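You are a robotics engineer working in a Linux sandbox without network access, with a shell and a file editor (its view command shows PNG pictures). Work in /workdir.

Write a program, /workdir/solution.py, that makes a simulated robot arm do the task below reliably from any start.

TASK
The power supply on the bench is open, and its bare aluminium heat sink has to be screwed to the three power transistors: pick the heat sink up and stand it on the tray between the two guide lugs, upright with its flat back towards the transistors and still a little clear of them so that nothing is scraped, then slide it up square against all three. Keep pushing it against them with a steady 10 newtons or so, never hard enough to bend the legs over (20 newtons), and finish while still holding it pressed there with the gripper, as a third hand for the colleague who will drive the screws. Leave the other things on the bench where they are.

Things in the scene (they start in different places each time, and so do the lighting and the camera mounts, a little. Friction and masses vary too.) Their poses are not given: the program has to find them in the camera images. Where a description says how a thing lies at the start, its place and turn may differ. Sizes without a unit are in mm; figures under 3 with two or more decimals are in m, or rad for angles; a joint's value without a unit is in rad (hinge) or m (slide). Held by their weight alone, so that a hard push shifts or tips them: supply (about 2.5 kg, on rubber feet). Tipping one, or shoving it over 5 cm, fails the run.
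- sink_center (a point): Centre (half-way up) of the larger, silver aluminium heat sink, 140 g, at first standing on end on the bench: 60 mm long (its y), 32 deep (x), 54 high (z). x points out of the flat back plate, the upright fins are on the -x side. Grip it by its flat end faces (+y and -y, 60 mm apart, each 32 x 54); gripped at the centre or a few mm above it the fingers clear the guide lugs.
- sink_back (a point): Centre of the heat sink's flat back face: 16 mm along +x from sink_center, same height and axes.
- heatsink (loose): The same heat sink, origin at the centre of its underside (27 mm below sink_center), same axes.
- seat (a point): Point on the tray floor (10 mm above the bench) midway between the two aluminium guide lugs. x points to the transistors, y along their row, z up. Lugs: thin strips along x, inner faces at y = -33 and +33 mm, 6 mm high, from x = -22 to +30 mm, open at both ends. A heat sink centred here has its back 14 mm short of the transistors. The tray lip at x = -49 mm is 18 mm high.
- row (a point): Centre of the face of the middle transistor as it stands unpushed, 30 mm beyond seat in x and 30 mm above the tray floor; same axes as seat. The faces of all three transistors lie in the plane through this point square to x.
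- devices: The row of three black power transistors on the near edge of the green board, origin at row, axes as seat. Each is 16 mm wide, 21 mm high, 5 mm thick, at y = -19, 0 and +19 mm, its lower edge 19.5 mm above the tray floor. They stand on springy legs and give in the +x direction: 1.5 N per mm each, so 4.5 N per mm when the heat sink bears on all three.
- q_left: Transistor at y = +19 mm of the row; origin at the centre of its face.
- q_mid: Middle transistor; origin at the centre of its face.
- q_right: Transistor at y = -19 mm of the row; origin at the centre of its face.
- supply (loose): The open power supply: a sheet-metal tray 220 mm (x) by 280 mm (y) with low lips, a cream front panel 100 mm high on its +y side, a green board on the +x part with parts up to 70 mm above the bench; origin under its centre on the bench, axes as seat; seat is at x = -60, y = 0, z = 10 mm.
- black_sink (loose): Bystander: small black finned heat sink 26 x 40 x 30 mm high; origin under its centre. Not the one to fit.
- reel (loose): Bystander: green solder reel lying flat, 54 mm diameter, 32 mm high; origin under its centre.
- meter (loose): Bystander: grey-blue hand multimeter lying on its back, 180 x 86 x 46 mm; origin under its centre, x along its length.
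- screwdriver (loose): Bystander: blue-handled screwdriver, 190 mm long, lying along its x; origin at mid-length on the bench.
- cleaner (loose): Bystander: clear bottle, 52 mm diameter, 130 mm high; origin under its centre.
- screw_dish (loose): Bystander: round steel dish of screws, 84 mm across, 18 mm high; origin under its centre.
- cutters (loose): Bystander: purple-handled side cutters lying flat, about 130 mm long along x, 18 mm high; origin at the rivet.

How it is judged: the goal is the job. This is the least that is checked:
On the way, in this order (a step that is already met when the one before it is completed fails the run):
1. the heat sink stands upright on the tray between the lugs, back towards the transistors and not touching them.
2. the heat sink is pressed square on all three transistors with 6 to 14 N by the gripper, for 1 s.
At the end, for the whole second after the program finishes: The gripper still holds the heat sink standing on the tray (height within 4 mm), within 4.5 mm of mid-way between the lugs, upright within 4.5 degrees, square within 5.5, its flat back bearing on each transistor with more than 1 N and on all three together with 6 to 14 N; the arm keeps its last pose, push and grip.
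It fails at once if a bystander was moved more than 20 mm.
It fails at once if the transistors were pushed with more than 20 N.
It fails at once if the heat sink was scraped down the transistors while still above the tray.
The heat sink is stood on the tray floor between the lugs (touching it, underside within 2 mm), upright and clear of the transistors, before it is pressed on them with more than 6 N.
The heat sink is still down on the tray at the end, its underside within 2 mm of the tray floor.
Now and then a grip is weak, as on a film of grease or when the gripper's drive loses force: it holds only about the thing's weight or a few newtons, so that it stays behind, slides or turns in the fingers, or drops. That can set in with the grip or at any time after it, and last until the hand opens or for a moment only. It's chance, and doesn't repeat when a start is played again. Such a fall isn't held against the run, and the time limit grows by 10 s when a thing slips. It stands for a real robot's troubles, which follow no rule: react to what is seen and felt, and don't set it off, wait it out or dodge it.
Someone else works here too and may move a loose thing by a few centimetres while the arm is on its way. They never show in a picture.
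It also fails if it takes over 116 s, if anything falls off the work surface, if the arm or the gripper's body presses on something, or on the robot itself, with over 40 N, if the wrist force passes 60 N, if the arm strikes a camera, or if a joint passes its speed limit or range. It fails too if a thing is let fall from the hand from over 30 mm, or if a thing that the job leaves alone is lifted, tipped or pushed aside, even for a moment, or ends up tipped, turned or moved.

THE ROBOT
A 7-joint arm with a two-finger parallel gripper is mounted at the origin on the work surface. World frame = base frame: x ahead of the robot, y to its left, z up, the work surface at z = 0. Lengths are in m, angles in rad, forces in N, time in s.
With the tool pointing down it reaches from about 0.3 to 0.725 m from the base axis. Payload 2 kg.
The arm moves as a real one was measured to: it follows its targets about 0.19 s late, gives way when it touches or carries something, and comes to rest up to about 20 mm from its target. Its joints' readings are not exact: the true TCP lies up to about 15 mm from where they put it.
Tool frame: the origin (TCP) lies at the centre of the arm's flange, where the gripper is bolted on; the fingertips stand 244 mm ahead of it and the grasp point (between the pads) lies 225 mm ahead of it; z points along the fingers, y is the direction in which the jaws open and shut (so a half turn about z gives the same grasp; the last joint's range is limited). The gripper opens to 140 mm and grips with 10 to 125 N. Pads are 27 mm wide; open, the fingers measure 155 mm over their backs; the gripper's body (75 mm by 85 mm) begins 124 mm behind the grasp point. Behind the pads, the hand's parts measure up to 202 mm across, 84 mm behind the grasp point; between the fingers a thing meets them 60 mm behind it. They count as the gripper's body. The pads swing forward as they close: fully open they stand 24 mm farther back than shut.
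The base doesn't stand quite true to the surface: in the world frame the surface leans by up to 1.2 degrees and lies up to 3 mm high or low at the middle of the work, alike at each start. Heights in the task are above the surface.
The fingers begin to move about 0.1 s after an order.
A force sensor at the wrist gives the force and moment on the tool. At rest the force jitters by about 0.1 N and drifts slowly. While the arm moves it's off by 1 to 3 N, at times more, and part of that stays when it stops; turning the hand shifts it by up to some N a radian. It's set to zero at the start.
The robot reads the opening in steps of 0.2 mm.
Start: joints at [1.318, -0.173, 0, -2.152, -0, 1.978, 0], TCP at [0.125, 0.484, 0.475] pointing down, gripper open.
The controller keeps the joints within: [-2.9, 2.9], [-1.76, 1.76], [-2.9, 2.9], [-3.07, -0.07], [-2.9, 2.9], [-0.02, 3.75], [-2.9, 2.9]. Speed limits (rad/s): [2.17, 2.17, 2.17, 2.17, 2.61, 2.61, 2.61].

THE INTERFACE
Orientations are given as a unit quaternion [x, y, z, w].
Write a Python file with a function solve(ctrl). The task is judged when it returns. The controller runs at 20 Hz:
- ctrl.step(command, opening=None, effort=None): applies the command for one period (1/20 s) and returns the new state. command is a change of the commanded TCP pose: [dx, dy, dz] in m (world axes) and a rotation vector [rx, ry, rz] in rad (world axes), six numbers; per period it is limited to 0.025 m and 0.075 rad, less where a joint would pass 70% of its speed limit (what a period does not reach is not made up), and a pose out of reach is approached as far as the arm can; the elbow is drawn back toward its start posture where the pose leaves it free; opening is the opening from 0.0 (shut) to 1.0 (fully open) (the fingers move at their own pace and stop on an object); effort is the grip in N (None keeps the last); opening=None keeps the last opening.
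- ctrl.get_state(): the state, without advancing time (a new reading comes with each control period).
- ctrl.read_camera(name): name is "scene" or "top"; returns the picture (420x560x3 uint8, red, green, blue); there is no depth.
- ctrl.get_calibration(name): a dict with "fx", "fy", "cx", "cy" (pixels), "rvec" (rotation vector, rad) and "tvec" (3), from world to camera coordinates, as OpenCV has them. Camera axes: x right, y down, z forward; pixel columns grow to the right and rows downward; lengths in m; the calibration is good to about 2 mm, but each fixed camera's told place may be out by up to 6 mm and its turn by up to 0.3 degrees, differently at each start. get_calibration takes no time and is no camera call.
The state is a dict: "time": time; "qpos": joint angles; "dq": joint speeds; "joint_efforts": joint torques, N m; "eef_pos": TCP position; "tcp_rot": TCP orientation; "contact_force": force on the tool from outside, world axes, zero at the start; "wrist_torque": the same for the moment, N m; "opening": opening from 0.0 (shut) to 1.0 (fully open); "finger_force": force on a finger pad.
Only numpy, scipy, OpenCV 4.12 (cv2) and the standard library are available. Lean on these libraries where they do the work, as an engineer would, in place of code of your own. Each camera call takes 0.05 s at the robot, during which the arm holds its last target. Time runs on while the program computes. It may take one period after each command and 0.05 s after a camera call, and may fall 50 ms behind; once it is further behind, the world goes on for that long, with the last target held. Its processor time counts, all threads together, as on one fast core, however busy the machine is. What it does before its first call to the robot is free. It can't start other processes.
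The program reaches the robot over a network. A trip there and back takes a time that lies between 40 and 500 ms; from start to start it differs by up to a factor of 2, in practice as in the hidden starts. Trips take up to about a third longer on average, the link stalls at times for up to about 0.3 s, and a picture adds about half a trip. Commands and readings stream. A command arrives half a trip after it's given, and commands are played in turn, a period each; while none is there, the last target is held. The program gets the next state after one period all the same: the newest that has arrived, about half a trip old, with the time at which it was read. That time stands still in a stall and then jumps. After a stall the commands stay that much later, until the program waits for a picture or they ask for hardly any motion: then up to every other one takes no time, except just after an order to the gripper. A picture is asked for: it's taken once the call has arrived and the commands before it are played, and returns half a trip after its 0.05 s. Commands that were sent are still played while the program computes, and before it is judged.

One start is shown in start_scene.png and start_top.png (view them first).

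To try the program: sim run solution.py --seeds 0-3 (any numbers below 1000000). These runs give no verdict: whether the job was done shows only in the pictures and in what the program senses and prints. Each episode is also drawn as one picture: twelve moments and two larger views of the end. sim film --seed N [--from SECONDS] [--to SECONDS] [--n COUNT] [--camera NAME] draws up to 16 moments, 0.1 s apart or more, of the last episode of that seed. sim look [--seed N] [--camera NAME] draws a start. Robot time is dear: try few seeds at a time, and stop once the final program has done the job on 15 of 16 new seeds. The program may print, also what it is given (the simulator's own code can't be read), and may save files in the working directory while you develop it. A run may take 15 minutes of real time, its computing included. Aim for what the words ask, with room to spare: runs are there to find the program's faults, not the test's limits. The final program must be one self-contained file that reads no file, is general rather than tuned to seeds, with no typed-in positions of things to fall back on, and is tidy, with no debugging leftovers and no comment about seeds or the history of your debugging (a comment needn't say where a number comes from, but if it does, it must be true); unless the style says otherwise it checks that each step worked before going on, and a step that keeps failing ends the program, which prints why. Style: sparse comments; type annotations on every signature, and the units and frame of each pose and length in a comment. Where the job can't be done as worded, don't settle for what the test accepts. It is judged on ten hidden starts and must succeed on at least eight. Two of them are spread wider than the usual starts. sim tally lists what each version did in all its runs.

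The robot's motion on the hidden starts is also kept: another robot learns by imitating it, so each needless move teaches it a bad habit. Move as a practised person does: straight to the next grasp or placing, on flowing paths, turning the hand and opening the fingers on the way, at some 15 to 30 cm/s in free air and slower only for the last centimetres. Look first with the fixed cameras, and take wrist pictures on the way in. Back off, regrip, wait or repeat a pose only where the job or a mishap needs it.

View /workdir/start_scene.png

View /workdir/start_top.png

```bash
cd /workdir; ls -la; sim --help; sim run --help; sim look --help; sim film --help; nproc; python3 -V; python3 -c "import scipy,numpy;print(scipy.__version__,numpy.__version__)"; pip list 2>/dev/null
```

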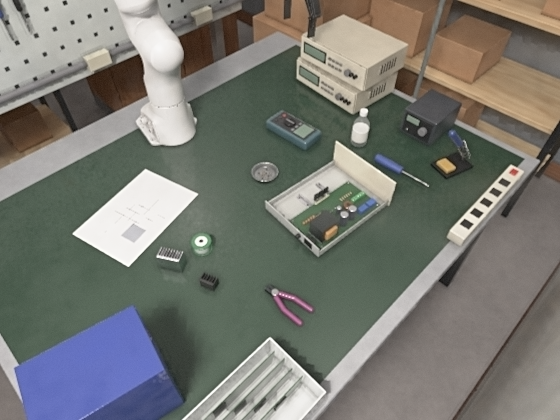

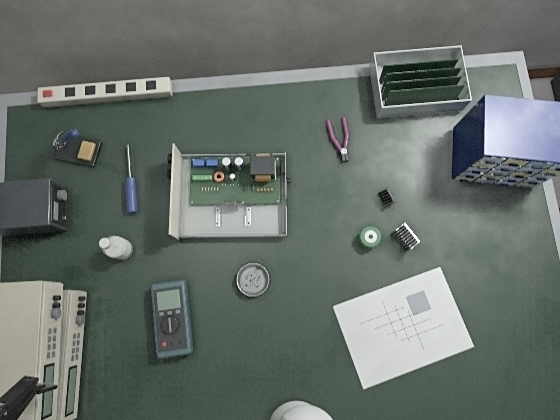

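```text
total 664
drwxr-xr-x  3 agent agent   4096 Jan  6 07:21 .
drwxr-xr-x 23 root  root    4096 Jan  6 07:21 ..
drwxr-xr-x  2 agent agent   4096 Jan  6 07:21 pics
-rw-r--r--  1 agent agent 340294 Jan  1  1970 start_scene.png
-rw-r--r--  1 agent agent 320385 Jan  1  1970 start_top.png
usage: sim [-h] {run,look,film,tally} ...

positional arguments:
  {run,look,film,tally}

options:
  -h, --help            show this help message and exit
usage: sim run [-h] [--seeds SEEDS] [--film] program

positional arguments:
  program

options:
  -h, --help     show this help message and exit
  --seeds SEEDS
  --film
usage: sim look [-h] [--seed SEED] [--camera CAMERA]

options:
  -h, --help       show this help message and exit
  --seed SEED
  --camera CAMERA
usage: sim film [-h] [--seed SEED] [--from START] [--to STOP] [--n N]
                [--camera CAMERA]

options:
  -h, --help       show this help message and exit
  --seed SEED
  --from START
  --to STOP
  --n N
  --camera CAMERA
4
Python 3.13.15
1.16.1 2.3.5
```

```bash
cd /workdir; mkdir -p data; cat > cap.py <<'E'
import numpy as np, cv2, pickle, time, os
def solve(ctrl):
    n=len([f for f in os.listdir('/workdir/data') if f.startswith('cap')])
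    d={'state':ctrl.get_state()}
    for c in('scene','top'):
        d[c]=ctrl.read_camera(c); d[c+'_cal']=ctrl.get_calibration(c); print(c,d[c+'_cal'],ctrl.get_state()['time'])
    d['top2']=ctrl.read_camera('top')
    print(d['state'])
    import hashlib
    pickle.dump(d,open('/workdir/data/cap_%s.pkl'%hashlib.md5(d['top'].tobytes()).hexdigest()[:6],'wb'))
E
time sim run cap.py --seeds 0-3; ls data pics; time sim look --seed 5; sim tally
```

```text
seed 0: ran (3.48 s)
  peaks (forces smoothed over 0.04 s; joint_speed as a share of its limit): {'wrist_N': 0.05, 'joint_speed': 0.0}
  printed:
    scene {'fx': 422.8580278457882, 'fy': 422.8580278457882, 'cx': 279.2111831297368, 'cy': 210.07078377760755, 'rvec': array([ 2.27639917,  0.95800206, -0.33331908]), 'tvec': array([-0.3611165 , -0.24789497,  1.4589631 ])} 0.4917
    top {'fx': 449.1813707644415, 'fy': 449.1813707644415, 'cx': 284.5012654139156, 'cy': 207.83947132032762, 'rvec': array([ 2.07110794, -2.12717568,  0.21552493]), 'tvec': array([6.11486288e-05, 5.23872836e-01, 1.08188601e+00])} 1.1917
    {'time': 0.0, 'qpos': array([ 1.31799251e+00, -1.70616195e-01,  1.49020526e-05, -2.15260770e+00,
           -9.95465368e-08,  1.97838811e+00,  1.44997390e-05]), 'dq': array([-0.00361072, -0.00165888, -0.00345491, -0.00080037,  0.00100008,
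            0.00578884,  0.0005643 ]), 'joint_efforts': array([ -0.07707307, -26.66488389,  -0.25341138,  24.1074122 ,
             0.64052932,   2.59520555,  -0.02769092]), 'eef_pos': array([0.12510976, 0.48433157, 0.47327335]), 'tcp_rot': array([ 0.7906059 ,  0.61232269, -0.00142362,  0.00110428]), 'contact_force': array([0., 0., 0.]), 'wrist_torque': array([-0.00152784, -0.00098826, -0.00229811]), 'finger_force': 0.0, 'opening': 0.9999428571428571}
seed 1: ran (3.68 s)
  peaks (forces smoothed over 0.04 s; joint_speed as a share of its limit): {'wrist_N': 0.05, 'joint_speed': 0.0}
  printed:
    scene {'fx': 422.8580278457882, 'fy': 422.8580278457882, 'cx': 279.2111831297368, 'cy': 210.07078377760755, 'rvec': array([ 2.25277093,  0.92426004, -0.33159118]), 'tvec': array([-0.37561359, -0.23429986,  1.44249376])} 0.5333
    top {'fx': 449.1813707644415, 'fy': 449.1813707644415, 'cx': 284.5012654139156, 'cy': 207.83947132032762, 'rvec': array([ 2.04804813, -2.13613241,  0.21690389]), 'tvec': array([0.0229279 , 0.51934597, 1.10222585])} 1.1833
    {'time': 0.0, 'qpos': array([ 1.31800181e+00, -1.70607672e-01,  1.93354755e-06, -2.15261696e+00,
            2.52735191e-06,  1.97841271e+00, -3.88073005e-06]), 'dq': array([-0.00308349, -0.00031991,  0.00342378,  0.00231868,  0.00145265,
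            0.00305212,  0.00159723]), 'joint_efforts': array([ -0.07416001, -26.64320794,  -0.24299095,  24.133215  ,
             0.65983798,   2.60353063,  -0.02803031]), 'eef_pos': array([0.12511212, 0.48433315, 0.47326687]), 'tcp_rot': array([ 0.79060166,  0.61232817, -0.00142235,  0.00110035]), 'contact_force': array([0., 0., 0.]), 'wrist_torque': array([ 0.0022678 , -0.00518863,  0.00153511]), 'finger_force': 0.0, 'opening': 0.9999428571428571}
seed 2: ran (2.93 s)
  peaks (forces smoothed over 0.04 s; joint_speed as a share of its limit): {'wrist_N': 0.05, 'joint_speed': 0.0}
  printed:
    scene {'fx': 422.8580278457882, 'fy': 422.8580278457882, 'cx': 279.2111831297368, 'cy': 210.07078377760755, 'rvec': array([ 2.28290194,  0.95702452, -0.35295599]), 'tvec': array([-0.36011274, -0.26384994,  1.45884494])} 0.3667
    top {'fx': 449.1813707644415, 'fy': 449.1813707644415, 'cx': 284.5012654139156, 'cy': 207.83947132032762, 'rvec': array([ 1.99341048, -2.20748617,  0.23377062]), 'tvec': array([0.04212083, 0.52555987, 1.10734781])} 0.9083
    {'time': 0.0, 'qpos': array([ 1.31801433e+00, -1.70607354e-01,  7.91439105e-06, -2.15260857e+00,
           -7.58991114e-06,  1.97842017e+00,  2.31660366e-06]), 'dq': array([ 0.00224222,  0.0011186 ,  0.00169169, -0.00342883,  0.00100757,
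            0.00121247,  0.00048274]), 'joint_efforts': array([ -0.07746411, -26.663104  ,  -0.27538738,  24.10717577,
             0.64646767,   2.59667666,  -0.05113689]), 'eef_pos': array([0.12510428, 0.48433765, 0.47327133]), 'tcp_rot': array([ 0.7905967 ,  0.6123346 , -0.00141304,  0.00109969]), 'contact_force': array([0., 0., 0.]), 'wrist_torque': array([ 0.00057114,  0.00297967, -0.00162284]), 'finger_force': 0.0, 'opening': 0.9999428571428571}
seed 3: ran (3.18 s)
  peaks (forces smoothed over 0.04 s; joint_speed as a share of its limit): {'wrist_N': 0.05, 'joint_speed': 0.0}
  printed:
    scene {'fx': 422.8580278457882, 'fy': 422.8580278457882, 'cx': 279.2111831297368, 'cy': 210.07078377760755, 'rvec': array([ 2.27520551,  0.95985407, -0.34244181]), 'tvec': array([-0.35772712, -0.26808699,  1.4645538 ])} 0.4417
    top {'fx': 449.1813707644415, 'fy': 449.1813707644415, 'cx': 284.5012654139156, 'cy': 207.83947132032762, 'rvec': array([ 2.13214898, -2.08779926,  0.17918348]), 'tvec': array([0.00178402, 0.50636324, 1.12110828])} 0.9917
    {'time': 0.0, 'qpos': array([ 1.31800531e+00, -1.70609027e-01, -1.37355466e-06, -2.15260963e+00,
            1.50430347e-05,  1.97840781e+00,  5.24889342e-06]), 'dq': array([ 3.60238661e-04,  1.83017632e-03, -1.18047354e-03, -2.58937853e-03,
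           -7.39181229e-04, -1.87832661e-03,  1.25671941e-05]), 'joint_efforts': array([-5.54573680e-02, -2.66538476e+01, -2.64070605e-01,  2.40873801e+01,
            6.45904139e-01,  2.60925793e+00, -2.35064450e-02]), 'eef_pos': array([0.12511147, 0.48433398, 0.47327058]), 'tcp_rot': array([ 0.79060591,  0.61232269, -0.00142453,  0.00109444]), 'contact_force': array([0., 0., 0.]), 'wrist_torque': array([-0.00150932, -0.00209823, -0.00320856]), 'finger_force': 0.0, 'opening': 0.9999428571428571}
4 run
data:
cap_1df298.pkl
cap_4befa3.pkl
cap_5c32bc.pkl
cap_7692a4.pkl

pics:
picture: /workdir/pics/look_1.png
version 1, cap.py: 4 runs, on seeds 0-3; peak wrist force 0 N, highest fall 0 mm, largest shift of a thing to be left alone 0 mm
The program as it stands hasn't run.

real	0m8.588s
user	0m0.037s
sys	0m0.012s

real	0m2.565s
user	0m0.039s
sys	0m0.012s
```

```bash
cd /workdir; cat > v.py <<'E'
import pickle,glob,cv2,numpy as np
fs=sorted(glob.glob('data/cap*'))
D=[pickle.load(open(f,'rb')) for f in fs]
rows=[np.hstack([d['scene'],d['top']]) for d in D]
cv2.imwrite('pics/a.png',np.vstack(rows)[:,:,::-1])
for f,d in zip(fs,D):
    print(f,np.std(d['top'].astype(float)-d['top2']))
    for c in('scene','top'):
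        k=d[c+'_cal'];R=cv2.Rodrigues(k['rvec'])[0];print(c,-R.T@k['tvec'])
E
python3 v.py
```

View /workdir/pics/a.png

View /workdir/pics/look_1.png

```text
data/cap_1df298.pkl 3.119999032642758
scene [ 1.0678581  -0.55487569  0.94686282]
top [ 0.28295475 -0.01662132  1.19705933]
data/cap_4befa3.pkl 2.903442617060865
scene [ 1.05214054 -0.56662484  0.92125286]
top [ 0.2585008  -0.01668538  1.19081765]
data/cap_5c32bc.pkl 2.976895630662535
scene [ 1.04931515 -0.54578615  0.95994041]
top [ 0.27602435 -0.02694257  1.16961735]
data/cap_7692a4.pkl 2.9776977754277585
scene [ 1.06863523 -0.53941765  0.94581915]
top [2.69925683e-01 1.88730059e-04 1.19638898e+00]
```

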